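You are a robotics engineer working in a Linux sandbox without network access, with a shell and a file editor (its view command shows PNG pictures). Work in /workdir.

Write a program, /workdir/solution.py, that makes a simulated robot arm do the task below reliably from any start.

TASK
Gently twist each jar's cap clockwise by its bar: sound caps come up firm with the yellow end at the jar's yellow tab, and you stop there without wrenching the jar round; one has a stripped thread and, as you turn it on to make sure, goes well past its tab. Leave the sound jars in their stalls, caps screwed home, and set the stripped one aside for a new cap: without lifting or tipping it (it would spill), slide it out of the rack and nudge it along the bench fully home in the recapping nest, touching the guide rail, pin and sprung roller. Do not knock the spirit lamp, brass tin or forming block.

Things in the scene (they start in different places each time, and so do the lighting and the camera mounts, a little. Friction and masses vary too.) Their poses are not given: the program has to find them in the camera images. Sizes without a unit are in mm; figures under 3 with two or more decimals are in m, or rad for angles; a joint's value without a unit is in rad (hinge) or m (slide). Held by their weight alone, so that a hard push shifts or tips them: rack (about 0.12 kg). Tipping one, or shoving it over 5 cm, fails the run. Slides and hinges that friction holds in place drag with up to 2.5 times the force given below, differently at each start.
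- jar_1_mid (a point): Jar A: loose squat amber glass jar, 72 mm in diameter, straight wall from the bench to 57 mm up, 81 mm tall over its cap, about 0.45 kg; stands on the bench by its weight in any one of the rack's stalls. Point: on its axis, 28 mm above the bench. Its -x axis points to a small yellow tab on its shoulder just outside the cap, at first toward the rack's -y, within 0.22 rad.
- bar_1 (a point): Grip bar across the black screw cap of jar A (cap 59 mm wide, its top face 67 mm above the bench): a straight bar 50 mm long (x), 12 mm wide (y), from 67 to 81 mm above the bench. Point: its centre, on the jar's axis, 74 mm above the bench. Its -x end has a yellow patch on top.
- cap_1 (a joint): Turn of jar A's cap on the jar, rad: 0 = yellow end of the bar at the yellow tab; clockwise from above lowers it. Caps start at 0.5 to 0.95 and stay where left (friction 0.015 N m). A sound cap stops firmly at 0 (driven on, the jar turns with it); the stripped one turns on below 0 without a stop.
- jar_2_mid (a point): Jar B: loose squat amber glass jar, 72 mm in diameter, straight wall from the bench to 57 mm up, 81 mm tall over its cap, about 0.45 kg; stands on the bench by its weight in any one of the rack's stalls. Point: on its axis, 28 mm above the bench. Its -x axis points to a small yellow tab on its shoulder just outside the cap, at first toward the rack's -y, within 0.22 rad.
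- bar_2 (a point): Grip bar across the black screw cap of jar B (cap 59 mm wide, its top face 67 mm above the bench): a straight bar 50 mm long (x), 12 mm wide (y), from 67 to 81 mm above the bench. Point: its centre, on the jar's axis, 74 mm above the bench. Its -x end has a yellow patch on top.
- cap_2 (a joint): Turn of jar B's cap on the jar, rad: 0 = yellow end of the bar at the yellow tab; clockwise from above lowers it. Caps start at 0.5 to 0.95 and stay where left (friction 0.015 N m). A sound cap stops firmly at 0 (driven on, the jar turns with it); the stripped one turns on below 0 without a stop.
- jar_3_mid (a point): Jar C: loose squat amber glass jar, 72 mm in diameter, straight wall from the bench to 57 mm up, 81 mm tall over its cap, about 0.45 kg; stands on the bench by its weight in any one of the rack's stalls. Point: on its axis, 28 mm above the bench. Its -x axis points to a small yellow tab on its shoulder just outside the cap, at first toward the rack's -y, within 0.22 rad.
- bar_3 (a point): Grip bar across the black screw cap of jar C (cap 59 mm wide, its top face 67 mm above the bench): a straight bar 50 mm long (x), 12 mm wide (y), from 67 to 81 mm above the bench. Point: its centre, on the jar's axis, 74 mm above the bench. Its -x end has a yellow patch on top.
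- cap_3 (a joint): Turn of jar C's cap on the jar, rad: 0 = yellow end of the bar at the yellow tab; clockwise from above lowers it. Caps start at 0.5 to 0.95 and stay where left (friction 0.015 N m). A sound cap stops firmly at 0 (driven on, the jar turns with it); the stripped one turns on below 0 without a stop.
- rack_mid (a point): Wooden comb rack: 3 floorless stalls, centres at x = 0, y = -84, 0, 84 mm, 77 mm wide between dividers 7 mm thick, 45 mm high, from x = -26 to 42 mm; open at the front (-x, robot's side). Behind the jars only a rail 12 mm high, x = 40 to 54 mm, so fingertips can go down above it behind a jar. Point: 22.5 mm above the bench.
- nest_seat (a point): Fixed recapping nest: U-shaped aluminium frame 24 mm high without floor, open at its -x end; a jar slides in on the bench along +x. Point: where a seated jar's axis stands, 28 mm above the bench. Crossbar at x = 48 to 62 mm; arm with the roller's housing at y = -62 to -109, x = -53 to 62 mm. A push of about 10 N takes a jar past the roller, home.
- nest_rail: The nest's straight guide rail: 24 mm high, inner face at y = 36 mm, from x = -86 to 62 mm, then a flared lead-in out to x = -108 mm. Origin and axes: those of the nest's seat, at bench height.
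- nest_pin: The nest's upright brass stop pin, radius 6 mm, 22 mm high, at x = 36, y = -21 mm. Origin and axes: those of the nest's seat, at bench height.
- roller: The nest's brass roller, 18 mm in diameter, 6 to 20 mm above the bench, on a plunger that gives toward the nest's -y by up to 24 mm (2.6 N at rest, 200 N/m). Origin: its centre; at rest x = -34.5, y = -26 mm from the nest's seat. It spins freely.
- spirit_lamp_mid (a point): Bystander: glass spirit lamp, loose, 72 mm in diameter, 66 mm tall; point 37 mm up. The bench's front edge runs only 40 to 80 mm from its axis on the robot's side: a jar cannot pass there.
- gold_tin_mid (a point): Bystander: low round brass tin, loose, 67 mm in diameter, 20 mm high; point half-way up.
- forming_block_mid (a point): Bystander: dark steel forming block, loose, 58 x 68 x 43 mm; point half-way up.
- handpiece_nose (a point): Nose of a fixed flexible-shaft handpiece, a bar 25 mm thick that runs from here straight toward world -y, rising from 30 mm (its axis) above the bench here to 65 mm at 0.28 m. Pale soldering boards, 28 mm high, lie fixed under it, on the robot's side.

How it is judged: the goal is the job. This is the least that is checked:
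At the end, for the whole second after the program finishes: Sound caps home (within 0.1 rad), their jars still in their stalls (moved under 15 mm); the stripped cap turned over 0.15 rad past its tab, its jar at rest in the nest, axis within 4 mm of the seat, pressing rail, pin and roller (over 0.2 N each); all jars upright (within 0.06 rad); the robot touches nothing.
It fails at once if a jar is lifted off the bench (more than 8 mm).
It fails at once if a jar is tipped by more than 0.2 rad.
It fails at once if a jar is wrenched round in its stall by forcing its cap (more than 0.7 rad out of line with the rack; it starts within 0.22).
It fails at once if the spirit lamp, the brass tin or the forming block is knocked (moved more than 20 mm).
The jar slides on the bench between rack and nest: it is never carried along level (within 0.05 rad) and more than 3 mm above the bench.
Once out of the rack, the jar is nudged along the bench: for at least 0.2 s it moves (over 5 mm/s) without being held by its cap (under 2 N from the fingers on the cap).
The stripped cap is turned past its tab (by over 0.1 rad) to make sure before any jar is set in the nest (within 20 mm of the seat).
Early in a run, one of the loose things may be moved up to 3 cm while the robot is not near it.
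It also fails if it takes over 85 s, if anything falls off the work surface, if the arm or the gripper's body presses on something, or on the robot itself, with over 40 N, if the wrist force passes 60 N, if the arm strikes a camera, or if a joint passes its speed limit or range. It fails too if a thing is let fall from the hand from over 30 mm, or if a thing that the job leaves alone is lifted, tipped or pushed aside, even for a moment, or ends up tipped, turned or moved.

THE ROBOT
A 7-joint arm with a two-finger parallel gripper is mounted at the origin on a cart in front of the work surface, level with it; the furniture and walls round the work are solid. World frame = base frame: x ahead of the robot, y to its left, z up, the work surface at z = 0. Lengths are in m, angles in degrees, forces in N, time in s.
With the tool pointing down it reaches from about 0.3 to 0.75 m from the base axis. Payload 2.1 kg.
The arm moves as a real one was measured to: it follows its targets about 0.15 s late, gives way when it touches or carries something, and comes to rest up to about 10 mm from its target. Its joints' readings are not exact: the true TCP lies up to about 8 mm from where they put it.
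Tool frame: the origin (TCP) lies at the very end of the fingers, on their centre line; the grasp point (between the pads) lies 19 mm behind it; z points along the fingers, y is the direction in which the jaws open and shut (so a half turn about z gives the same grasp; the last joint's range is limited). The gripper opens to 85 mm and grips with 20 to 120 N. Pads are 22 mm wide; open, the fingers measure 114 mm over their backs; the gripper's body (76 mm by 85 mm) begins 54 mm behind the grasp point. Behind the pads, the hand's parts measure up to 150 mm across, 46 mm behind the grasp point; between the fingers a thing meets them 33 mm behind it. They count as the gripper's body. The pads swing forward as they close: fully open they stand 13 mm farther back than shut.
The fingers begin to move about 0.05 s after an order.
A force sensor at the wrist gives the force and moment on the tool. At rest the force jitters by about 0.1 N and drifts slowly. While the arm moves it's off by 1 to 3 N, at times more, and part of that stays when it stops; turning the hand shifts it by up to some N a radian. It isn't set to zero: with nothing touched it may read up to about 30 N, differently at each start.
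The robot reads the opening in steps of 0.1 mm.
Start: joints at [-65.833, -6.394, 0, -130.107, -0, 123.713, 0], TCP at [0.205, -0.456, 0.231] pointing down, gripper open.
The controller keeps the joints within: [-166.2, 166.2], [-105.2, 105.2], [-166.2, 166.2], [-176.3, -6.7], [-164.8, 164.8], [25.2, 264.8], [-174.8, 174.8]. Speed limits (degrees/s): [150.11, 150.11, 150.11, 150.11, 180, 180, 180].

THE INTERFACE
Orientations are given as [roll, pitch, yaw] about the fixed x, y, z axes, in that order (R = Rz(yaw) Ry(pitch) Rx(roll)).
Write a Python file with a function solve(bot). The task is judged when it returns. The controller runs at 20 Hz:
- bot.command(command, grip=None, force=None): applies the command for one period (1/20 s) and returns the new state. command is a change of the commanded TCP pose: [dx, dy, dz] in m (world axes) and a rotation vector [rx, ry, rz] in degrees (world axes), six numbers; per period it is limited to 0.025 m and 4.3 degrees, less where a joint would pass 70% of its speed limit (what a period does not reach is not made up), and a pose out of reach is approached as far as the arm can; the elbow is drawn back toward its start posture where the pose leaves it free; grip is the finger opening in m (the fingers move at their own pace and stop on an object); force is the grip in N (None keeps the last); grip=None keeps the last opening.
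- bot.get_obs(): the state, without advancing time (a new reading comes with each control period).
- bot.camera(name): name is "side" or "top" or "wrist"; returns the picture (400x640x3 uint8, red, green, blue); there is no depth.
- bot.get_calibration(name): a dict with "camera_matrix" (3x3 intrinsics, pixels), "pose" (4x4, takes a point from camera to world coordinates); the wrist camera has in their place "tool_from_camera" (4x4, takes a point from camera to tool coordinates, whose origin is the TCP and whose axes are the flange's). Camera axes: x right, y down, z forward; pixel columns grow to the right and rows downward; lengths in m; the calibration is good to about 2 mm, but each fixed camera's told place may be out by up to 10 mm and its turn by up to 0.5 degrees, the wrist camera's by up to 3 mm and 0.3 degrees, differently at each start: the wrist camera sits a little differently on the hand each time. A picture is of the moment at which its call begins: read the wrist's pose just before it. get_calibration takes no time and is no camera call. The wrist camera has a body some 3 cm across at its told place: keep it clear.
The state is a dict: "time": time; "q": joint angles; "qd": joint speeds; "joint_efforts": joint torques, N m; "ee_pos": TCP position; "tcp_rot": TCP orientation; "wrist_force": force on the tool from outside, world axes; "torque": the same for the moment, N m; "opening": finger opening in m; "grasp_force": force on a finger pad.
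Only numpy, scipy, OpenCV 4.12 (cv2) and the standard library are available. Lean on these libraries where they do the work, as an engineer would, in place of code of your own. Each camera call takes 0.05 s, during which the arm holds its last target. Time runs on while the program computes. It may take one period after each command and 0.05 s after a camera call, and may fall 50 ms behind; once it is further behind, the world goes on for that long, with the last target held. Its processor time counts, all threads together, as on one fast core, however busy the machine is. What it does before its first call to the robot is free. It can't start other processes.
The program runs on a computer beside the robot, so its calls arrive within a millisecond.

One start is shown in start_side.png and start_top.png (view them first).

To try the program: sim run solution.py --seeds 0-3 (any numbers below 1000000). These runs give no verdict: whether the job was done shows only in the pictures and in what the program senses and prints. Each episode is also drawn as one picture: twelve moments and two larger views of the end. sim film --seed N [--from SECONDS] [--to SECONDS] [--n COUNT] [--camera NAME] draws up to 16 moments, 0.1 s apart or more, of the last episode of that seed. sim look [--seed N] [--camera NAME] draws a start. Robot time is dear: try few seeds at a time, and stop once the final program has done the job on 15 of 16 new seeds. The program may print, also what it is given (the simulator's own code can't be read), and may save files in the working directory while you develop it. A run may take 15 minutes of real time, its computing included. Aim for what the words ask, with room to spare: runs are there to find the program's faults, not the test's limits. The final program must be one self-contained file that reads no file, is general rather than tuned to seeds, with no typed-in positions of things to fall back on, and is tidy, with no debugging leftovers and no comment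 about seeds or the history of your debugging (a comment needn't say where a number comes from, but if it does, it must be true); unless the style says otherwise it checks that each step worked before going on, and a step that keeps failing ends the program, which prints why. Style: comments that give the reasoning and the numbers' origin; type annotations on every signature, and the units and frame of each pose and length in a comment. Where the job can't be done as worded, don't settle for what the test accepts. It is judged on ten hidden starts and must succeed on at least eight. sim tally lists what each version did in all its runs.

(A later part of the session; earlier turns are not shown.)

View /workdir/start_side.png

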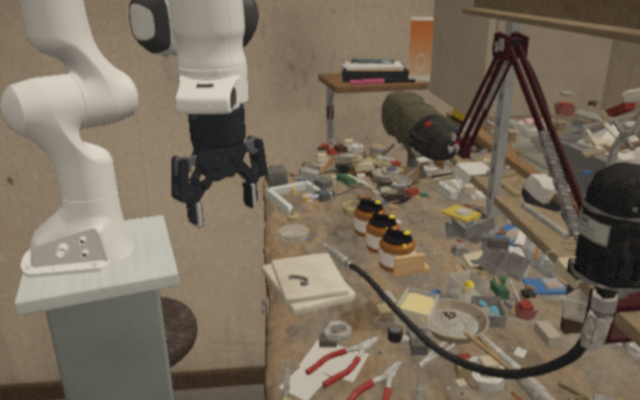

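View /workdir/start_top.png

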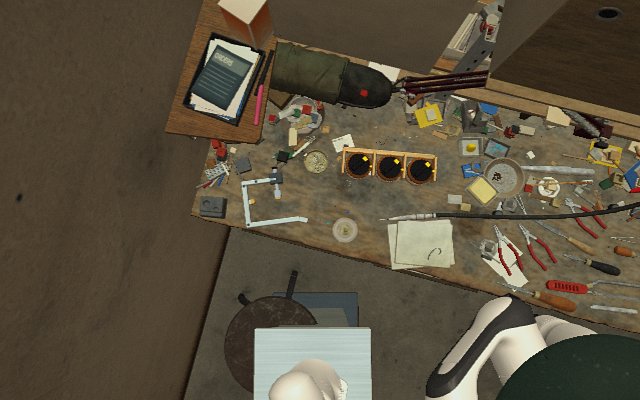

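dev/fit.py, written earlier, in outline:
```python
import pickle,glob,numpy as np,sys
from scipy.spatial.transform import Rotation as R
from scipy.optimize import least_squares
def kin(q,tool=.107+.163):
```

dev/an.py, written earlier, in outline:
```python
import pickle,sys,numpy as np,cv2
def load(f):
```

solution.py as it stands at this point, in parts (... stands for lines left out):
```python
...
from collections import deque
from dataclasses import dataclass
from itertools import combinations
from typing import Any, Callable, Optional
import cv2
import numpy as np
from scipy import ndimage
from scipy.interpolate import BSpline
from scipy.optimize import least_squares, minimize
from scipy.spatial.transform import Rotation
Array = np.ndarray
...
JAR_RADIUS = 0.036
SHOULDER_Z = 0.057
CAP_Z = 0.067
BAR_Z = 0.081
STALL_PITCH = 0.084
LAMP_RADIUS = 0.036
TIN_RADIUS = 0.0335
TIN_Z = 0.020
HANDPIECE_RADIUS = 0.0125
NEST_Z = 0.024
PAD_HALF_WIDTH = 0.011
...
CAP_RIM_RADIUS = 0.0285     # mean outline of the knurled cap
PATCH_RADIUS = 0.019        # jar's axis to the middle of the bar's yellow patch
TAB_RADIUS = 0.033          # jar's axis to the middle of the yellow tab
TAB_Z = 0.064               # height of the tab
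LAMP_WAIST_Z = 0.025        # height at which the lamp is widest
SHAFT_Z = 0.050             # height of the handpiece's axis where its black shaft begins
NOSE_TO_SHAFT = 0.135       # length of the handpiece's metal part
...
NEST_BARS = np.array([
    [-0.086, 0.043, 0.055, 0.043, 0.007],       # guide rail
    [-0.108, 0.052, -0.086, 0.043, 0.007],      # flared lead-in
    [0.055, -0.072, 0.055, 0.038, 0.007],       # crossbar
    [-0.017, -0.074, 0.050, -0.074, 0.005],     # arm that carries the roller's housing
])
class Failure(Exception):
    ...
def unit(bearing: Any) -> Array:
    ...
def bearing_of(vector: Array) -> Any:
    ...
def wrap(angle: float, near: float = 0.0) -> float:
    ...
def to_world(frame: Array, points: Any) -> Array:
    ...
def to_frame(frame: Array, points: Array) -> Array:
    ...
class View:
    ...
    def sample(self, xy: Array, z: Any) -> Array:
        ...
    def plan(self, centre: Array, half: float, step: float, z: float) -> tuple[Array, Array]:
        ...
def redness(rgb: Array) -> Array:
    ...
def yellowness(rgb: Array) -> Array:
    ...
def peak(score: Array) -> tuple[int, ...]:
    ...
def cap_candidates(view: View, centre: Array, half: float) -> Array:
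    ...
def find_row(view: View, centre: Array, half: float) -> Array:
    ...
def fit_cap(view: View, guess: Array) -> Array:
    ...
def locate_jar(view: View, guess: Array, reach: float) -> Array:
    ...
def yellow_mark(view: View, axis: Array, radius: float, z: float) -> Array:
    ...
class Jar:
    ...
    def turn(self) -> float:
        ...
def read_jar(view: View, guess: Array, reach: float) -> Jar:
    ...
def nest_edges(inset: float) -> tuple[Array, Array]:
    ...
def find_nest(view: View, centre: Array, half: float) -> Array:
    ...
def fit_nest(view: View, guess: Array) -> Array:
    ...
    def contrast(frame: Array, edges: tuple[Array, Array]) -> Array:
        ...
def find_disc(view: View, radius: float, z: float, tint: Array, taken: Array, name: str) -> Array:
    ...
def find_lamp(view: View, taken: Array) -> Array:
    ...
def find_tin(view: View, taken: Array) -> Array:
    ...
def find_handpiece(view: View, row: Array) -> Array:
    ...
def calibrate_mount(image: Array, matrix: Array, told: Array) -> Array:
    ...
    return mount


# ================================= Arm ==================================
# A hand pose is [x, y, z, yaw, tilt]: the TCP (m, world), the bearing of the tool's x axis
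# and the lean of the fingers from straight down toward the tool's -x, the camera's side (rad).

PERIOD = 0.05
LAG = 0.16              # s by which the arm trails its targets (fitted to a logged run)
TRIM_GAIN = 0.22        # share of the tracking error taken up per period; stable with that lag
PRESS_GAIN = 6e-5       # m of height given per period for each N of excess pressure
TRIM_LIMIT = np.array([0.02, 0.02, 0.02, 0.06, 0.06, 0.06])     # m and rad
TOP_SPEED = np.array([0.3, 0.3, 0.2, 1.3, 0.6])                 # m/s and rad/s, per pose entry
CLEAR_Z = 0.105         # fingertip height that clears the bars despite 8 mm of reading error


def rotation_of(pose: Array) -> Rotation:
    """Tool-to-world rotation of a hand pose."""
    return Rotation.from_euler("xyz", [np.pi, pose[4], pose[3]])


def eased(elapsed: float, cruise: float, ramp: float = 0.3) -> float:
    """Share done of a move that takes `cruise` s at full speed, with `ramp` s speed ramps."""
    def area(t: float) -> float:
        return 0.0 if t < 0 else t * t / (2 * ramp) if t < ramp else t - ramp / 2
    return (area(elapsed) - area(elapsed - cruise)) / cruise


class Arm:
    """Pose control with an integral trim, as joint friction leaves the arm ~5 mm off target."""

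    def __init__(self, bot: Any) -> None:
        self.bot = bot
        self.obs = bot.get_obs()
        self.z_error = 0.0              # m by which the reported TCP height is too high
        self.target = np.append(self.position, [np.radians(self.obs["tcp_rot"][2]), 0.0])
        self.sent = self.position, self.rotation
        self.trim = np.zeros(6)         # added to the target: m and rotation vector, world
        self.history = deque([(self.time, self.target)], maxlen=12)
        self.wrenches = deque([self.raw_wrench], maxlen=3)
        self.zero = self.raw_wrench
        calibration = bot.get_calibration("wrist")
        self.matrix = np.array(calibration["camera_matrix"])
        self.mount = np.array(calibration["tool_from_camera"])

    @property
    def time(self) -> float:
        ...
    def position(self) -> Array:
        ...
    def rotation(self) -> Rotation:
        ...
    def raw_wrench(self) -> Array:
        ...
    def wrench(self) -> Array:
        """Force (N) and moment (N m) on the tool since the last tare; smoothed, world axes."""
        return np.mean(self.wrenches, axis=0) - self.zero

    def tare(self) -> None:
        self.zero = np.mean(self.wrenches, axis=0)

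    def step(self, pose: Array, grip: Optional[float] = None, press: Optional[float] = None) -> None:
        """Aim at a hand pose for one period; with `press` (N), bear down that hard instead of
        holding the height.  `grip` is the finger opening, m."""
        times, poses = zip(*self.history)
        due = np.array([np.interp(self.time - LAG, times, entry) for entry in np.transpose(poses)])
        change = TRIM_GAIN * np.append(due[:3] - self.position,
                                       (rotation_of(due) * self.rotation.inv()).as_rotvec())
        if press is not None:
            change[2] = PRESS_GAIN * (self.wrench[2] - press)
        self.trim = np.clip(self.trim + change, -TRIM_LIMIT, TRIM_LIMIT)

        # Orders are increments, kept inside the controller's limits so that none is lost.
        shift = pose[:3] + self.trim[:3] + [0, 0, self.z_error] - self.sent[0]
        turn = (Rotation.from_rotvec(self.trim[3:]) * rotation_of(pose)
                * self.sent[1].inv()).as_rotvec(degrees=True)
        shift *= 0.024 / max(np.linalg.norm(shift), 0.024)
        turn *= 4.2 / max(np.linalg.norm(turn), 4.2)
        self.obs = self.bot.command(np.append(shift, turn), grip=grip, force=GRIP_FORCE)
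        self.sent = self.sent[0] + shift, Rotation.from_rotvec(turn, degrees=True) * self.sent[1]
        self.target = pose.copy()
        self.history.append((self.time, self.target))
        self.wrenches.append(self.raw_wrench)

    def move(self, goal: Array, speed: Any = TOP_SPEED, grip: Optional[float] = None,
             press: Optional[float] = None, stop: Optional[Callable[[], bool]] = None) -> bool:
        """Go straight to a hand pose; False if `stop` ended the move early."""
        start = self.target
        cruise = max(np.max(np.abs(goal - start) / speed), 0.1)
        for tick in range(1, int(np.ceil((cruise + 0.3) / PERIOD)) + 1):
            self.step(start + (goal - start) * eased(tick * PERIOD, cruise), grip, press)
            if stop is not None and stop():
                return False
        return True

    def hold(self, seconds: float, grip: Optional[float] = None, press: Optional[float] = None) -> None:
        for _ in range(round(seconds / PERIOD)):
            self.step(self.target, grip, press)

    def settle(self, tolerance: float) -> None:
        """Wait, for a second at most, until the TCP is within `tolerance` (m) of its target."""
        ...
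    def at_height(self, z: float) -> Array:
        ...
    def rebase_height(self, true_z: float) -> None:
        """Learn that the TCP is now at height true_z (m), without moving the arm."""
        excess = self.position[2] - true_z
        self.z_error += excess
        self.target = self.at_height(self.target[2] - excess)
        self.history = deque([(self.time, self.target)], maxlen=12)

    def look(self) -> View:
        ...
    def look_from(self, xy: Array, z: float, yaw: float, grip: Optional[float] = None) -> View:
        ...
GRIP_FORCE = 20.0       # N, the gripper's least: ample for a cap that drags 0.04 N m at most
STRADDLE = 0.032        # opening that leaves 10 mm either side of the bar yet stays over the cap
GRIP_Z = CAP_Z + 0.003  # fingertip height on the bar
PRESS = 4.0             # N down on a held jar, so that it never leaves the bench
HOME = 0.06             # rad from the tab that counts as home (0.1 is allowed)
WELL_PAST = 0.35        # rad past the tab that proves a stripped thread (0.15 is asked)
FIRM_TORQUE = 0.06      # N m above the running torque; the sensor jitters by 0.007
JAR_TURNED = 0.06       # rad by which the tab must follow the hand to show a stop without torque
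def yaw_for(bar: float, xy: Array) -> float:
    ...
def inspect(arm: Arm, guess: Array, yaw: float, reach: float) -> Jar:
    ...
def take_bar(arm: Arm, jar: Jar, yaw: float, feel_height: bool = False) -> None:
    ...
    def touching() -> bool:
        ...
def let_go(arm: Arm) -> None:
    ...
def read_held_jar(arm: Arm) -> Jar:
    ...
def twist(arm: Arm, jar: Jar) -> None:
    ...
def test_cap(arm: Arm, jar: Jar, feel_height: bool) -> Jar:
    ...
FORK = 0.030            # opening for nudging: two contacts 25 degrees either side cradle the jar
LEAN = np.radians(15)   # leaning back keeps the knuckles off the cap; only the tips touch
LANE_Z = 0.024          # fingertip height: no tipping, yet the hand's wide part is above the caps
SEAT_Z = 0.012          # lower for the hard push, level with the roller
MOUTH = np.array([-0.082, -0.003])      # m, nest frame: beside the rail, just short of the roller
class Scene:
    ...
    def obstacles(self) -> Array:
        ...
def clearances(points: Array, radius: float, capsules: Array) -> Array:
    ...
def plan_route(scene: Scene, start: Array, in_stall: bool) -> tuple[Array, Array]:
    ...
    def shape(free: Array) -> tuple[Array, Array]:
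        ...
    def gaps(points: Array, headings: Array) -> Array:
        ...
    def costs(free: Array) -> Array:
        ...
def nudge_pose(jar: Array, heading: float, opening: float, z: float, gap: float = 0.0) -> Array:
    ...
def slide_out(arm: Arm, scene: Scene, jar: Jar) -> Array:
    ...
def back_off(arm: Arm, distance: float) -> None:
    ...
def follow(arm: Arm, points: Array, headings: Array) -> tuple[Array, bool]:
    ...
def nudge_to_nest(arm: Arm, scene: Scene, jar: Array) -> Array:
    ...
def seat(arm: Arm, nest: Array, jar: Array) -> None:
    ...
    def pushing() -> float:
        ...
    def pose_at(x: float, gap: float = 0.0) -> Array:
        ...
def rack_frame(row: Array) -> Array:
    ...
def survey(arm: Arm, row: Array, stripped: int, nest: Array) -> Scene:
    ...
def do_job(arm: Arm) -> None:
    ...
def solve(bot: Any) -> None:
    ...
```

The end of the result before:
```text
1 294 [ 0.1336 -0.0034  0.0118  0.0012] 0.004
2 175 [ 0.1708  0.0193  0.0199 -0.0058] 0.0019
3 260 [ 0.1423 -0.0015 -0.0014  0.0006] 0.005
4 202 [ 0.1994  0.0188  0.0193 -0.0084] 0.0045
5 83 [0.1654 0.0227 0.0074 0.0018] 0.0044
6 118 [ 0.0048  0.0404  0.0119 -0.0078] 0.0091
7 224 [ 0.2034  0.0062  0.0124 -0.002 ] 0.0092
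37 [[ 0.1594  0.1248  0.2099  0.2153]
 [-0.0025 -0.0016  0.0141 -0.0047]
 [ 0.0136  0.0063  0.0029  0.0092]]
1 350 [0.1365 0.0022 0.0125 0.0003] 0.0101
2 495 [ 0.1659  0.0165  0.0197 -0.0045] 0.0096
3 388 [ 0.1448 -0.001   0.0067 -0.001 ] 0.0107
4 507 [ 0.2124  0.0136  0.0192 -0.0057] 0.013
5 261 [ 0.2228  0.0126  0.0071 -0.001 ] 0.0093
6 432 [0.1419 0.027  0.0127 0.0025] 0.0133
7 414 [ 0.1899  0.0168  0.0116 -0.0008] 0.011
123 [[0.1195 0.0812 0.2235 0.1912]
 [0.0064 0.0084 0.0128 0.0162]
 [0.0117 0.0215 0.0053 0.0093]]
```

```bash
cd /workdir; cat > dev/fit4.py <<'E'
import sys; sys.path.insert(0,'dev')
from fit import *
S=[]
for n,D in enumerate(data()):
    t=np.array([o['time'] for _,_,o in D]); q=np.radians([o['q'] for _,_,o in D]); qd=np.radians([o['qd'] for _,_,o in D])
    J=np.array([kin(x,.2804)[2] for x in q]); qdd=np.gradient(qd,t,axis=0)
    e=np.array([np.r_[c-o['ee_pos'],(r*R.from_euler('xyz',o['tcp_rot'],degrees=True).inv()).as_rotvec()] for c,r,o in D])
    d=np.einsum('nij,nj->ni',np.linalg.pinv(J),e); ok=np.abs(np.gradient(t)-.05)<.001
    if n: ok&=(t>2.9)&(np.abs(e[:,:3]).max(1)<.02)
    ef=np.array([o['joint_efforts'] for _,_,o in D])
    for tool in (0.107,.2804):
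      Jk=np.array([kin(x,tool)[2] for x in q])
      for kx,kr in ((0,0),(200,7),(400,15),(750,15),(1500,30)):
        K=np.diag([40,30,50,25,35,25,10.])+np.einsum('nki,k,nkj->nij',Jk,np.array([kx]*3+[kr]*3),Jk)
        tau=np.einsum('nij,nj->ni',K,d); Kv=np.einsum('nij,nj->ni',K,qd); Ka=np.einsum('nij,nj->ni',K,qdd); out=[]
        for j in range(7):
            m=(np.abs(qd[:,j])>.012)&ok
            A=np.c_[np.sign(qd[:,j]),Kv[:,j],qd[:,j],Ka[:,j],qdd[:,j]]
            x=np.linalg.lstsq(A[m],tau[m,j],rcond=None)[0]; out.append((x[0],np.sqrt(((A[m]@x-tau[m,j])**2).mean())/abs(x[0])))
        out=np.array(out); print(n,tool,kx,kr,'f',out[:,0].round(2),'rel',out[:,1].round(2))
E
python3 dev/fit4.py data/r_92232624.pkl
```

```text
0 0.107 0 0 f [-0.12  0.6  -0.06  0.51  0.74  0.77  0.07] rel [1.42 0.3  4.25 0.46 0.22 0.32 1.38]
0 0.107 200 7 f [-0.    0.79 -0.07  0.51  0.83  0.92  0.21] rel [50.66  0.5   3.38  0.17  0.19  0.16  0.25]
0 0.107 400 15 f [ 0.14  1.04 -0.03  0.58  0.93  1.1   0.36] rel [ 3.16  0.61 11.58  0.33  0.18  0.13  0.16]
0 0.107 750 15 f [ 0.06  1.49 -0.02  0.76  0.92  1.07  0.36] rel [ 9.26  0.58 24.49  0.41  0.22  0.09  0.16]
0 0.107 1500 30 f [0.24 2.45 0.08 1.08 1.07 1.39 0.63] rel [4.41 0.64 9.9  0.73 0.25 0.14 0.16]
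0 0.2804 0 0 f [-0.12  0.6  -0.06  0.51  0.74  0.77  0.07] rel [1.42 0.3  4.25 0.46 0.22 0.32 1.38]
0 0.2804 200 7 f [-0.04  0.54  0.06  0.55  1.09  1.07  0.21] rel [7.75 0.75 4.57 0.49 0.19 0.08 0.25]
0 0.2804 400 15 f [0.08 0.6  0.26 0.61 1.34 1.39 0.36] rel [8.44 1.15 1.93 1.2  0.24 0.09 0.16]
0 0.2804 750 15 f [0.06 0.71 0.58 0.88 1.57 1.6  0.36] rel [18.36  1.39  1.58  1.49  0.21  0.16  0.16]
0 0.2804 1500 30 f [0.27 0.93 1.29 1.29 2.31 2.43 0.63] rel [8.34 1.97 1.4  2.19 0.26 0.24 0.16]
1 0.107 0 0 f [ 0.03  0.49 -0.01  0.34  0.4   0.63  0.16] rel [11.45  0.56 87.69  0.87  0.84  0.47  0.59]
1 0.107 200 7 f [0.04 0.9  0.02 0.44 0.47 0.68 0.26] rel [10.72  0.48 33.5   0.65  0.76  0.41  0.37]
1 0.107 400 15 f [0.02 1.27 0.08 0.48 0.55 0.77 0.37] rel [28.59  0.53 13.58  0.81  0.72  0.39  0.32]
1 0.107 750 15 f [0.11 1.9  0.13 0.65 0.58 0.71 0.37] rel [9.25 0.57 9.42 0.97 0.71 0.43 0.32]
1 0.107 1500 30 f [0.17 3.27 0.3  0.92 0.77 0.81 0.58] rel [11.4   0.62  7.14  1.36  0.69  0.67  0.33]
1 0.2804 0 0 f [ 0.03  0.49 -0.01  0.34  0.4   0.63  0.16] rel [11.45  0.56 87.69  0.87  0.84  0.47  0.59]
1 0.2804 200 7 f [0.08 0.76 0.06 0.37 0.59 0.81 0.26] rel [ 4.12  0.58 14.46  1.21  0.74  0.38  0.37]
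1 0.2804 400 15 f [0.09 0.99 0.16 0.37 0.79 1.04 0.37] rel [6.79 0.72 9.31 2.14 0.75 0.46 0.32]
1 0.2804 750 15 f [0.24 1.37 0.26 0.48 0.93 1.23 0.37] rel [4.11 0.81 7.05 2.62 0.77 0.65 0.32]
1 0.2804 1500 30 f [0.42 2.22 0.56 0.59 1.45 1.85 0.58] rel [4.88 0.95 5.97 4.21 0.81 0.86 0.33]
```

```bash
cd /workdir; cat solution.py > dev/p2.py; cat >> dev/p2.py <<'E'

import pickle
DH=[(0,.333,0),(0,0,-90),(0,.316,90),(.0825,0,90),(-.0825,.384,-90),(0,0,90),(.088,0,90)]
def jac(q,p):
    T=np.eye(4); ax=[];og=[]
    for (a,d,al),th in zip(DH,q):
        c,s=np.cos(np.radians(al)),np.sin(np.radians(al)); ct,st=np.cos(th),np.sin(th)
        T=T@np.array([[ct,-st,0,a],[st*c,ct*c,-s,-d*s],[st*s,ct*s,c,d*c],[0,0,0,1]]); ax.append(T[:3,2]); og.append(T[:3,3])
    ax=np.array(ax); return np.vstack([np.cross(ax,p-np.array(og)).T,ax.T])
G=dict(p=0,i=0,d=0,f=0,k=0); LOG=[]
DB=np.array([.004,.016,.004,.014,.014,.024,.014])
def step(self,pose,grip=None,press=None):
    times, poses = zip(*self.history)
    due=np.mean([[np.interp(self.time-l,times,e) for e in np.transpose(poses)] for l in (.06,.16,.26)],0)
    err=np.append(due[:3]-self.position,(rotation_of(due)*self.rotation.inv()).as_rotvec())
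    de=(err-getattr(self,'err',err))/PERIOD; self.err=err
    self.trim=np.clip(self.trim+G['i']*PERIOD*err,-TRIM_LIMIT,TRIM_LIMIT)
    v=np.append(pose[:3]-self.target[:3],(rotation_of(pose)*rotation_of(self.target).inv()).as_rotvec())/PERIOD
    J=jac(np.radians(self.obs['q']),self.position)
    ff=J@(G['f']*DB*np.tanh(np.linalg.pinv(J)@(v+G['k']*err)/.015))
    u=self.trim+G['p']*err+G['d']*de+ff
    shift=pose[:3]+u[:3]-self.sent[0]
    turn=(Rotation.from_rotvec(u[3:])*rotation_of(pose)*self.sent[1].inv()).as_rotvec(degrees=True)
    shift*=0.024/max(np.linalg.norm(shift),0.024); turn*=4.2/max(np.linalg.norm(turn),4.2)
    self.obs=self.bot.command(np.append(shift,turn),grip=grip)
    self.sent=self.sent[0]+shift,Rotation.from_rotvec(turn,degrees=True)*self.sent[1]
    self.target=pose.copy(); self.history.append((self.time,self.target)); self.wrenches.append(self.raw_wrench)
    LOG.append(np.r_[self.time,pose,self.position,err[3:]*400,self.wrench[3:],u])
Arm.step=step
def solve(bot):
    a=Arm(bot); a.move(np.array([.58,-.2,.17,-1.5,0]))
    for g in [(1,1.5,.08,0,0),(2,2,.15,0,0),(0,1,0,1,0),(1,1,.08,.8,0),(1,1,.08,.8,3),(1.5,4,.15,0,0),(2,1.5,.2,.7,0)]:
        G.update(zip('pidfk',g)); a.trim[:]=0; t0=a.time; r=[]
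        for p,s,h in [([.58,-.24,.16,-1.5,0],TOP_SPEED,.8),([.58,-.24,.135,-1.5,0],.06,.8),([.51,-.24,.135,-1.5,0],.05,.4),([.50,-.14,.135,-1.2,0],[.05,.05,.05,.5,.5],.4),([.58,-.2,.17,-1.5,0],TOP_SPEED,.5)]:
            a.move(np.array(p),speed=np.array(s)); a.hold(h); r.append(np.linalg.norm(a.position-p[:3])*1e3)
        print(g,round(t0,1),np.round(r,1))
    pickle.dump(dict(tgt=LOG),open('data/g.pkl','wb'))
E
sim run dev/p2.py --seeds 2; python3 - <<'E'
import sys; sys.path.insert(0,'dev')
from an import *
L=load('data/g.pkl'); plot(L,2,38,'a.png'); plot(L,36,72,'b.png')
a=cv2.imread('a.png');b=cv2.imread('b.png'); k=np.r_[0:220,440:660,880:1100]
cv2.imwrite('a.png',np.vstack([a[k],b[k]]))
E
```

View /workdir/a.png

```text
seed 2: ran (63.8 s)
  peaks (forces smoothed over 0.04 s; joint_speed as a share of its limit): {'wrist_N': 19.63, 'joint_speed': 0.72}
  printed:
    (1, 1.5, 0.08, 0, 0) 1.6 [36.3 68.9 60.7 35.  50.1]
    (2, 2, 0.15, 0, 0) 10.3 [35.9 46.4 56.4 88.1 86.8]
    (0, 1, 0, 1, 0) 19.0 [77.9 77.3 78.7 81.8 77.7]
    (1, 1, 0.08, 0.8, 0) 27.7 [15.3 30.  33.4 77.4 95.8]
    (1, 1, 0.08, 0.8, 3) 36.4 [26.3 27.1 25.7 42.3 76.7]
    (1.5, 4, 0.15, 0, 0) 45.1 [61.6 93.4 94.3 86.7 88.7]
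    (2, 1.5, 0.2, 0.7, 0) 53.8 [36.7 51.4 74.9 64.9 65.7]
seed 2 drawn, picture: /workdir/pics/film_6_2.png
1 run
```

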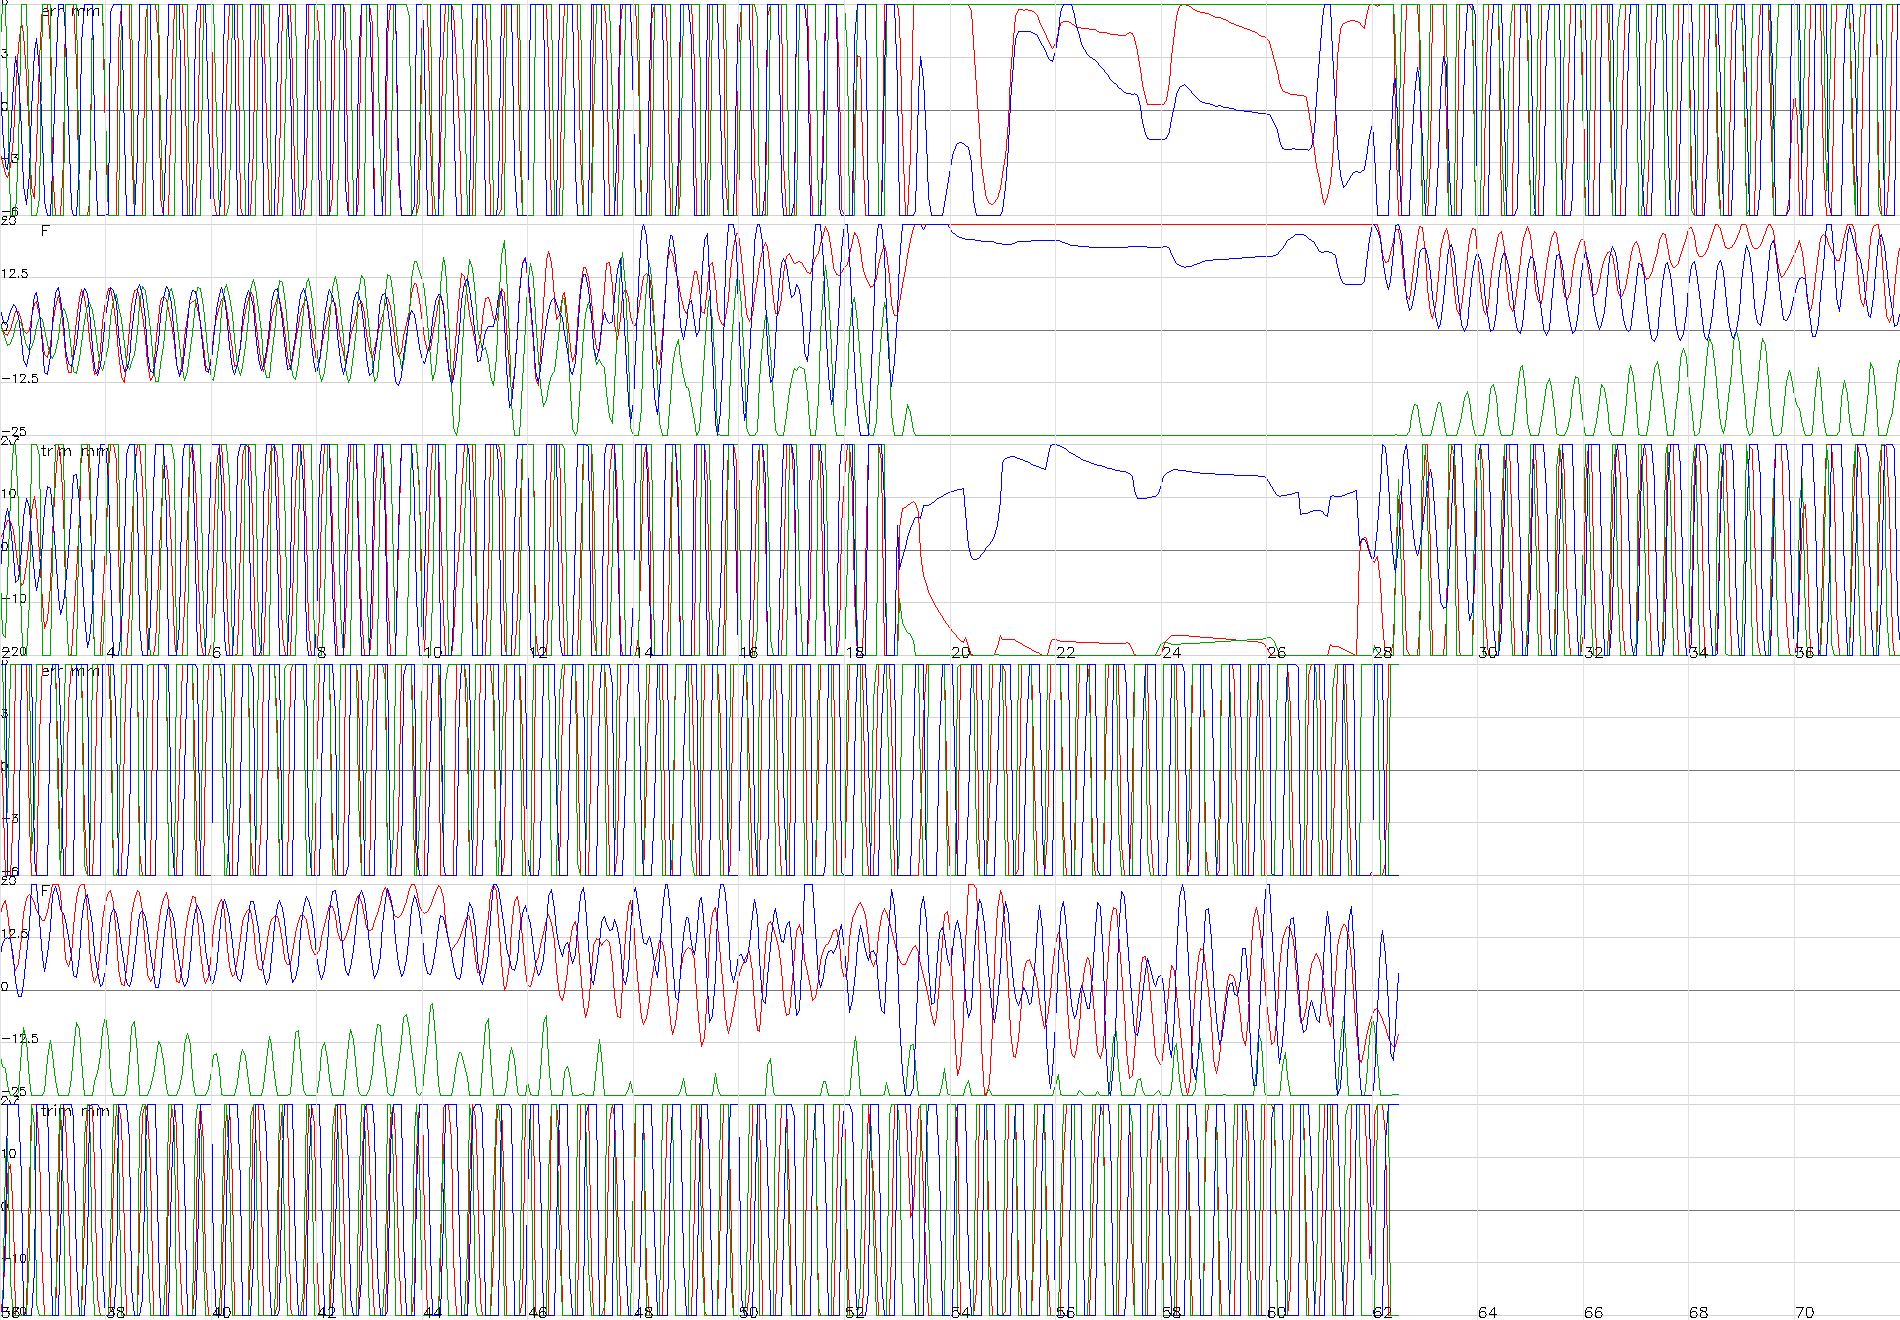

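```bash
cd /workdir; cat > dev/plant.py <<'E'
import sys; sys.path.insert(0,'dev')
from fit import *
Q0=np.radians([-65.833,-6.394,0,-130.107,0,123.713,0])
MS=[4.97,.65,3.23,3.59,1.23,1.67,1.75]; CM=[(0,0,-.05),(0,-.03,0),(.03,.04,-.07),(-.05,.1,.03),(-.01,.04,-.04),(.06,-.01,-.01),(0,0,.13)]
def mass(q):
    T=np.eye(4); ax=[];og=[]; M=np.zeros((7,7))
    for i,((a,d,al),th) in enumerate(zip(DH,q)):
        c,s=np.cos(np.radians(al)),np.sin(np.radians(al)); ct,st=np.cos(th),np.sin(th)
        T=T@np.array([[ct,-st,0,a],[st*c,ct*c,-s,-d*s],[st*s,ct*s,c,d*c],[0,0,0,1]]); ax.append(T[:3,2]); og.append(T[:3,3])
        Jv=np.zeros((3,7)); Jv[:,:i+1]=np.cross(ax,T[:3,3]+T[:3,:3]@CM[i]-np.array(og)).T; Jw=np.zeros((3,7)); Jw[:,:i+1]=np.array(ax).T
        M+=MS[i]*Jv.T@Jv+.005*Jw.T@Jw
    return M
def ik(q,p,r,alpha=0):
    for it in range(3):
        x,Rm,J=kin(q,.2804); Ji=np.linalg.pinv(J)
        q=q+Ji@np.r_[p-x,(r*R.from_matrix(Rm).inv()).as_rotvec()]+(alpha*(np.eye(7)-Ji@J)@(Q0-q) if it==0 else 0)
    return q
# params: Kq7 Dq7 f7 kx kr dx dr arm (log), delay
X0=np.r_[np.log([40,30,50,25,35,25,10, 4,6,5,5,3,2,1, .5,.9,.5,.6,.7,.8,.3, 400,15,37,2,.1]),.03]
def advance(X,q,qd,fr,hist,J,M,ext=0):
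    P=np.exp(X[:,:26]); I=np.eye(7); A=J[:3].T@J[:3]; B=J[3:].T@J[3:]; h=.01
    K=P[:,:7,None]*I+P[:,21,None,None]*A+P[:,22,None,None]*B; D=P[:,7:14,None]*I+P[:,23,None,None]*A+P[:,24,None,None]*B
    Mm=M+P[:,25,None,None]*I; W=np.linalg.inv(Mm+h*D)*h; f=P[:,14:21]; dg=np.einsum('bii->bi',W)
    for s in range(5):
        u=np.clip(len(hist)-2+(s+1)/5-X[:,26]/.05,0,len(hist)-1.0001); i=u.astype(int); w=(u-i)[:,None]; qc=hist[i]*(1-w)+hist[i+1]*w
        v=np.einsum('bij,bj->bi',W,np.einsum('bij,bj->bi',K,qc-q)+np.einsum('bij,bj->bi',Mm,qd)/h+fr+ext)
        for it in range(3):
            for j in range(7):
                n=np.clip(fr[:,j]-v[:,j]/dg[:,j],-f[:,j],f[:,j]); v+=W[:,:,j]*(n-fr[:,j])[:,None]; fr[:,j]=n
        qd=v; q=q+h*v
    return q,qd,fr
def prep(D):
    t=np.array([o['time'] for _,_,o in D]); q=np.radians([o['q'] for _,_,o in D]); n=np.round((t-t[0])/.05).astype(int)
    qc=[ik(q[min(i+3,len(D)-1)],c,r) for i,(c,r,o) in enumerate(D)]
    idx=np.searchsorted(n,np.arange(n[-1]+1),'right')-1
    return dict(qc=np.array(qc)[idx],q=q[idx],ok=np.isin(np.arange(n[-1]+1),n),J=[kin(q[i],.107)[2] for i in idx],Jt=[kin(q[i],.2804)[2] for i in idx],M=[mass(q[i]) for i in idx],qd=np.radians(D[0][2]['qd']))
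def simulate(X,S):
    B=len(X); q=np.tile(S['q'][0],(B,1)); qd=np.tile(S['qd'],(B,1)); fr=np.zeros((B,7)); out=[]
    H=np.vstack([S['qc'][[0]*5],S['qc']])
    for k in range(1,len(S['q'])):
        q,qd,fr=advance(X,q,qd,fr,H[k:k+6],S['J'][k],S['M'][k])
        if S['ok'][k]: e=q-S['q'][k]; out.append(np.c_[e@S['Jt'][k].T*[1,1,1,.25,.25,.25],.1*e])
    return np.array(out).transpose(1,0,2)
if __name__=='__main__':
    D0,D1=list(data()); seg=lambda a,b:[d for d in D1 if a<d[2]['time']<b]
    Ss=[prep(D0),prep(seg(0,7)),prep(seg(32.2,41))]
    def res(X): return np.hstack([simulate(X,S).reshape(len(X),-1)*1e3 for S in Ss]+[(X-X0)*np.r_[[4]*26,0]])
    def jacf(x): r=res(np.vstack([x,x+np.diag([.03]*26+[.003])])); return ((r[1:]-r[0])/np.array([.03]*26+[.003])[:,None]).T
    for S in Ss: print(simulate(X0[None],S)[0].std(0)[:6]*1e3)
    x=least_squares(lambda x:res(x[None])[0],X0,jacf,max_nfev=18,x_scale=np.r_[[1]*26,.05]).x
    for S in Ss: print(simulate(x[None],S)[0].std(0)[:6]*1e3)
    P=np.exp(x[:26]); print('Kq',P[:7],'\nDq',P[7:14],'\nf',P[14:21],'\n',P[21:],x[26]); np.save('data/plant.npy',x)
E
time OMP_NUM_THREADS=1 python3 dev/plant.py data/r_92232624.pkl
```

```text
[0.6564 1.2101 0.7358 1.5691 1.1521 5.1777]
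[1.5492 1.2924 0.9564 0.7618 1.3355 6.5363]
[2.2555 1.5337 0.9896 1.9022 2.2475 6.8902]
[0.3148 0.5256 0.3468 0.3511 0.3631 0.266 ]
[0.5093 0.6371 0.5772 0.8216 0.3731 0.4407]
[0.7549 0.8115 0.6786 0.3896 0.6772 0.4139]
Kq [70.9538 16.2966 83.697  15.9667 41.1002 28.3781  7.0202] 
Dq [8.4738 3.947  9.2648 4.6182 4.952  2.7351 0.8686] 
f [0.4089 1.2364 0.408  0.5434 0.8701 0.86   0.1973] 
 [678.8477   7.6097  39.8164   1.1034   0.0266] 0.06938917754919889

real	0m24.684s
user	0m24.185s
sys	0m0.172s
```

```bash
cd /workdir; python3 - <<'E'
s=open('solution.py').read()
a=s.index('PERIOD = 0.05'); b=s.index('def rotation_of')
s=s[:a]+'''PERIOD = 0.05
TOP_SPEED = np.array([0.3, 0.3, 0.2, 1.3, 0.6])     # m/s and rad/s, per entry of a hand pose
CLEAR_Z = 0.105         # fingertip height that clears the bars despite 8 mm of reading error

# Modified Denavit-Hartenberg rows a (m), d (m), alpha of a Franka arm; they match the readings.
LINKS = [(0, 0.333, 0), (0, 0, -90), (0, 0.316, 90), (0.0825, 0, 90),
         (-0.0825, 0.384, -90), (0, 0, 90), (0.088, 0, 90)]
FLANGE = 0.107          # m from the last link's origin
# Servo model, fitted to logged moves (0.6 mm rms): springs at joints and flange, dry friction.
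JOINT_STIFFNESS = np.diag([71, 16.3, 84, 16, 41, 28.4, 7])              # N m/rad
FLANGE_STIFFNESS = np.diag([680] * 3 + [7.6] * 3)                       # N/m and N m/rad
JOINT_FRICTION = np.array([0.41, 1.24, 0.41, 0.54, 0.87, 0.86, 0.20])   # N m
LAGS = (0.09, 0.16, 0.23)   # s: the arm is about at the mean of its targets of so long ago
FRICTION_SHARE = 0.9    # of the friction that is cancelled; too much would make the arm hunt
REVERSAL = 0.001        # rad of joint travel over which the cancelling torque changes sides
TRIM_GAIN = 0.08        # share of the error taken up per period; the delay allows little more
TRIM_LIMIT = np.array([0.025] * 3 + [0.06] * 3)     # m and rad


def jacobian(joints: Array) -> tuple[Array, Array]:
    """Jacobian (6x7, world axes) of the flange, and its world position (m); joints in rad."""
    rotation, origin, axes, origins = np.eye(3), np.zeros(3), [], []
    turns = Rotation.from_euler("XZ", np.column_stack([np.radians(np.array(LINKS)[:, 2]), joints]))
    for (a, d, _), turn in zip(LINKS, turns.as_matrix()):
        origin = origin + a * rotation[:, 0]
        rotation = rotation @ turn
        origin = origin + d * rotation[:, 2]
        axes.append(rotation[:, 2])
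        origins.append(origin)
    flange = origin + FLANGE * rotation[:, 2]
    return np.hstack([np.cross(axes, flange - np.array(origins)), axes]).T, flange


'''+s[b:]
s=s.replace('"""Pose control with an integral trim, as joint friction leaves the arm ~5 mm off target."""','"""Pose control.  Joint friction alone would leave the hand 5 mm off, so it is cancelled by\n    feed-forward, and a slow integral trim takes up what is left."""')
s=s.replace("        self.history = deque([(self.time, self.target)], maxlen=12)\n        self.wrenches","        self.sliding = np.zeros(7)      # each joint's last direction of travel, -1 to 1\n        self.history = deque([(self.time, self.target)], maxlen=12)\n        self.wrenches")
a=s.index('    def step(self'); b=s.index('        shift *= 0.024')
s=s[:a]+'''    def friction_offset(self, travel: Array) -> Array:
        """Offset of the target that outweighs joint friction for a wanted `travel` of the TCP.

        Both are a shift (m) and a rotation vector (rad) in world axes.
        """
        at_flange, flange = jacobian(np.radians(self.obs["q"]))
        at_tcp = at_flange.copy()
        at_tcp[:3] += np.cross(at_flange[3:].T, self.position - flange).T
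        self.sliding = np.clip(self.sliding + np.linalg.pinv(at_tcp) @ travel / REVERSAL, -1, 1)
        stiffness = JOINT_STIFFNESS + at_flange.T @ FLANGE_STIFFNESS @ at_flange
        return at_tcp @ np.linalg.solve(stiffness, FRICTION_SHARE * JOINT_FRICTION * self.sliding)

    def step(self, pose: Array, grip: Optional[float] = None) -> None:
        """Aim at a hand pose for one period.  `grip` is the finger opening, m."""
        times, poses = zip(*self.history)
        due = np.array([np.interp(self.time - np.array(LAGS), times, entry).mean()
                        for entry in np.transpose(poses)])
        error = np.append(due[:3] - self.position, (rotation_of(due) * self.rotation.inv()).as_rotvec())
        trim = np.clip(self.trim + TRIM_GAIN * error, -TRIM_LIMIT, TRIM_LIMIT)
        travel = np.append(pose[:3] - self.target[:3],
                           (rotation_of(pose) * rotation_of(self.target).inv()).as_rotvec())
        offset = trim + self.friction_offset(travel + trim - self.trim)
        self.trim = trim

        # Orders are increments, kept inside the controller's limits so that none is lost.
        shift = pose[:3] + offset[:3] + [0, 0, self.z_error] - self.sent[0]
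        turn = (Rotation.from_rotvec(offset[3:]) * rotation_of(pose)
                * self.sent[1].inv()).as_rotvec(degrees=True)
'''+s[b:]
s=s.replace("grip: Optional[float] = None,\n             press: Optional[float] = None, stop","grip: Optional[float] = None,\n             stop").replace(", grip, press)",", grip)").replace(", grip: Optional[float] = None, press: Optional[float] = None) -> None",", grip: Optional[float] = None) -> None")
open('solution.py','w').write(s)
E
cat > dev/fake.py <<'E'
import sys; sys.path.insert(0,'dev'); sys.path.insert(0,'.')
from plant import *
import solution as S
class Bot:
    def __init__(s,fs=1):
        s.X=np.load('data/plant.npy')[None].copy(); s.X[0,14:21]+=np.log(fs); s.q=Q0[None].copy(); s.qd=np.zeros((1,7)); s.fr=np.zeros((1,7)); s.H=[Q0]*6; s.t=0
        p,r,_=kin(Q0,.2804); s.p=p; s.r=R.from_matrix(r); s.vmax=0
    def get_obs(s):
        p,r,_=kin(s.q[0],.2804); return dict(time=s.t,q=np.degrees(s.q[0]),ee_pos=p,tcp_rot=R.from_matrix(r).as_euler('xyz',degrees=True),wrist_force=np.zeros(3),torque=np.zeros(3),opening=.03)
    def get_calibration(s,n): return dict(camera_matrix=np.eye(3),tool_from_camera=np.eye(4))
    def command(s,c,grip=None,force=None):
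        s.p=s.p+c[:3]; s.r=R.from_rotvec(c[3:],degrees=True)*s.r; s.H=s.H[1:]+[ik(s.H[-1],s.p,s.r,.02)]
        s.vmax=max(s.vmax,(np.degrees(np.abs(s.H[-1]-s.H[-2]))*20/[150,150,150,150,180,180,180]).max())
        s.q,s.qd,s.fr=advance(s.X,s.q,s.qd,s.fr,np.array(s.H),kin(s.q[0],.107)[2],mass(s.q[0])); s.t+=.05; return s.get_obs()
def trial(fs,log=None):
    b=Bot(fs); a=S.Arm(b); st=a.step; E=[]
    def step(p,g=None):
        st(p,g); t,ps=zip(*a.history); due=np.array([np.interp(a.time-np.array(S.LAGS),t,e).mean() for e in np.transpose(ps)]); E.append(a.position-due[:3])
        if log is not None: log.append(np.r_[a.time,p,a.position,np.zeros(6),a.trim])
    a.step=step; T=S.TOP_SPEED; r=[]
    for p,sp,h,kind in [([.5,-.22,.22,1.5,0],T,.25,0),([.56,-.27,.105,2.2,0],T,.25,0),([.58,-.30,.095,2.2,0],T,.4,1),([.58,-.3,.07,2.2,0],.06,.3,2),([.58,-.3,.07,1.5,0],.6,.5,2),([.58,-.3,.105,1.5,0],T,0,0),([.56,-.18,.105,2.2,0],T,.25,0),([.58,-.21,.095,2.2,0],T,.4,1),([.58,-.21,.07,2.2,0],.06,.3,2),
        ([.58,-.21,.07,1.5,0],.6,.5,2),([.47,.04,.17,-1.5,0],T,.25,0),([.58,-.33,.105,-1.9,0],T,.25,0),([.58,-.29,.095,-1.9,0],T,.4,1),([.58,-.29,.07,-1.9,0],.06,.3,2),([.51,-.29,.07,-1.9,0],.045,.3,2),([.51,-.29,.105,-1.9,0],T,0,0),([.51,-.34,.09,-1.57,.26],T,.4,1),([.51,-.34,.024,-1.57,.26],.07,.3,2),([.505,-.15,.024,-1.5,.26],.05,0,2),([.46,0,.024,-1.1,.26],np.array([.05,.05,.05,.5,.5]),.3,2)]:
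        n=len(E); a.move(np.array(p),speed=sp); a.hold(h)
        if kind==1: r.append((1,np.linalg.norm(E[-1])*1e3,0))
        if kind==2: r.append((2,np.linalg.norm(E[-1])*1e3,np.linalg.norm(np.array(E[n:])[:,::1],axis=1).max()*1e3))
    r=np.array(r); return 'arr %.1f end %.1f max %.1f/%.1f v%.2f'%(r[r[:,0]==1,1].mean(),r[r[:,0]==2,1].mean(),r[r[:,0]==2,2].mean(),r[:,2].max(),b.vmax)
if __name__=='__main__':
    from multiprocessing import Pool
    def job(c):
        S.FRICTION_SHARE,S.REVERSAL,S.TRIM_GAIN,S.LAGS=c; return str(c)+' | '.join(trial(f) for f in (.8,1,1.25))
    L=(.09,.16,.23)
    C=[(0,.001,.05,L),(0,.001,.1,L),(.9,.001,0,L),(.9,.001,.04,L),(.9,.001,.08,L),(.9,.003,.08,L),(.9,.0003,.08,L),(.75,.001,.08,L),(.9,.001,.12,L),(.9,.001,.08,(.07,.14,.21)),(.9,.001,.08,(.12,.18,.24)),(1,.001,.05,L)]
    for x in Pool(4).map(job,C): print(x)
E
time OMP_NUM_THREADS=1 python3 dev/fake.py
```

```text
(0, 0.001, 0.05, (0.09, 0.16, 0.23))arr 2.5 end 2.1 max 5.1/6.9 v0.46 | arr 3.4 end 2.4 max 6.1/8.8 v0.46 | arr 5.0 end 2.6 max 7.2/10.1 v0.46
(0, 0.001, 0.1, (0.09, 0.16, 0.23))arr 5.5 end 1.3 max 5.6/8.0 v0.45 | arr 5.2 end 1.7 max 5.9/9.6 v0.45 | arr 4.5 end 1.9 max 6.3/11.5 v0.45
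(0.9, 0.001, 0, (0.09, 0.16, 0.23))arr 3.0 end 1.6 max 3.0/4.8 v0.45 | arr 2.8 end 1.6 max 3.0/5.0 v0.45 | arr 2.7 end 2.4 max 3.8/5.5 v0.45
(0.9, 0.001, 0.04, (0.09, 0.16, 0.23))arr 3.6 end 1.3 max 3.1/4.4 v0.45 | arr 3.2 end 1.2 max 2.8/4.3 v0.45 | arr 2.8 end 1.3 max 3.0/3.9 v0.45
(0.9, 0.001, 0.08, (0.09, 0.16, 0.23))arr 4.2 end 1.0 max 3.0/5.3 v0.45 | arr 4.1 end 0.9 max 3.1/5.8 v0.45 | arr 4.5 end 1.0 max 3.6/6.2 v0.45
(0.9, 0.003, 0.08, (0.09, 0.16, 0.23))arr 4.8 end 1.0 max 3.6/6.5 v0.45 | arr 4.4 end 0.9 max 3.2/6.8 v0.45 | arr 4.3 end 0.9 max 3.5/6.6 v0.45
(0.9, 0.0003, 0.08, (0.09, 0.16, 0.23))arr 4.1 end 1.2 max 3.1/5.1 v0.45 | arr 4.2 end 0.9 max 3.2/5.0 v0.45 | arr 4.3 end 1.3 max 3.5/5.2 v0.45
(0.75, 0.001, 0.08, (0.09, 0.16, 0.23))arr 4.1 end 0.9 max 3.0/5.6 v0.45 | arr 4.2 end 0.9 max 3.1/6.1 v0.45 | arr 4.7 end 1.3 max 4.1/6.3 v0.45
(0.9, 0.001, 0.12, (0.09, 0.16, 0.23))arr 5.3 end 1.3 max 3.7/6.4 v0.45 | arr 5.4 end 1.1 max 3.8/6.8 v0.45 | arr 6.0 end 1.1 max 4.1/7.4 v0.45
(0.9, 0.001, 0.08, (0.07, 0.14, 0.21))arr 4.3 end 1.1 max 3.1/5.5 v0.46 | arr 4.4 end 1.2 max 3.3/6.2 v0.46 | arr 4.5 end 1.1 max 3.8/6.2 v0.46
(0.9, 0.001, 0.08, (0.12, 0.18, 0.24))arr 4.3 end 1.4 max 3.3/6.3 v0.45 | arr 4.2 end 1.1 max 3.3/6.5 v0.44 | arr 4.6 end 1.4 max 3.6/6.4 v0.44
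(1, 0.001, 0.05, (0.09, 0.16, 0.23))arr 4.0 end 1.3 max 3.2/4.4 v0.45 | arr 3.6 end 1.2 max 3.1/4.8 v0.45 | arr 3.2 end 1.3 max 3.0/4.7 v0.45

real	0m33.032s
user	1m53.136s
sys	0m0.353s
```

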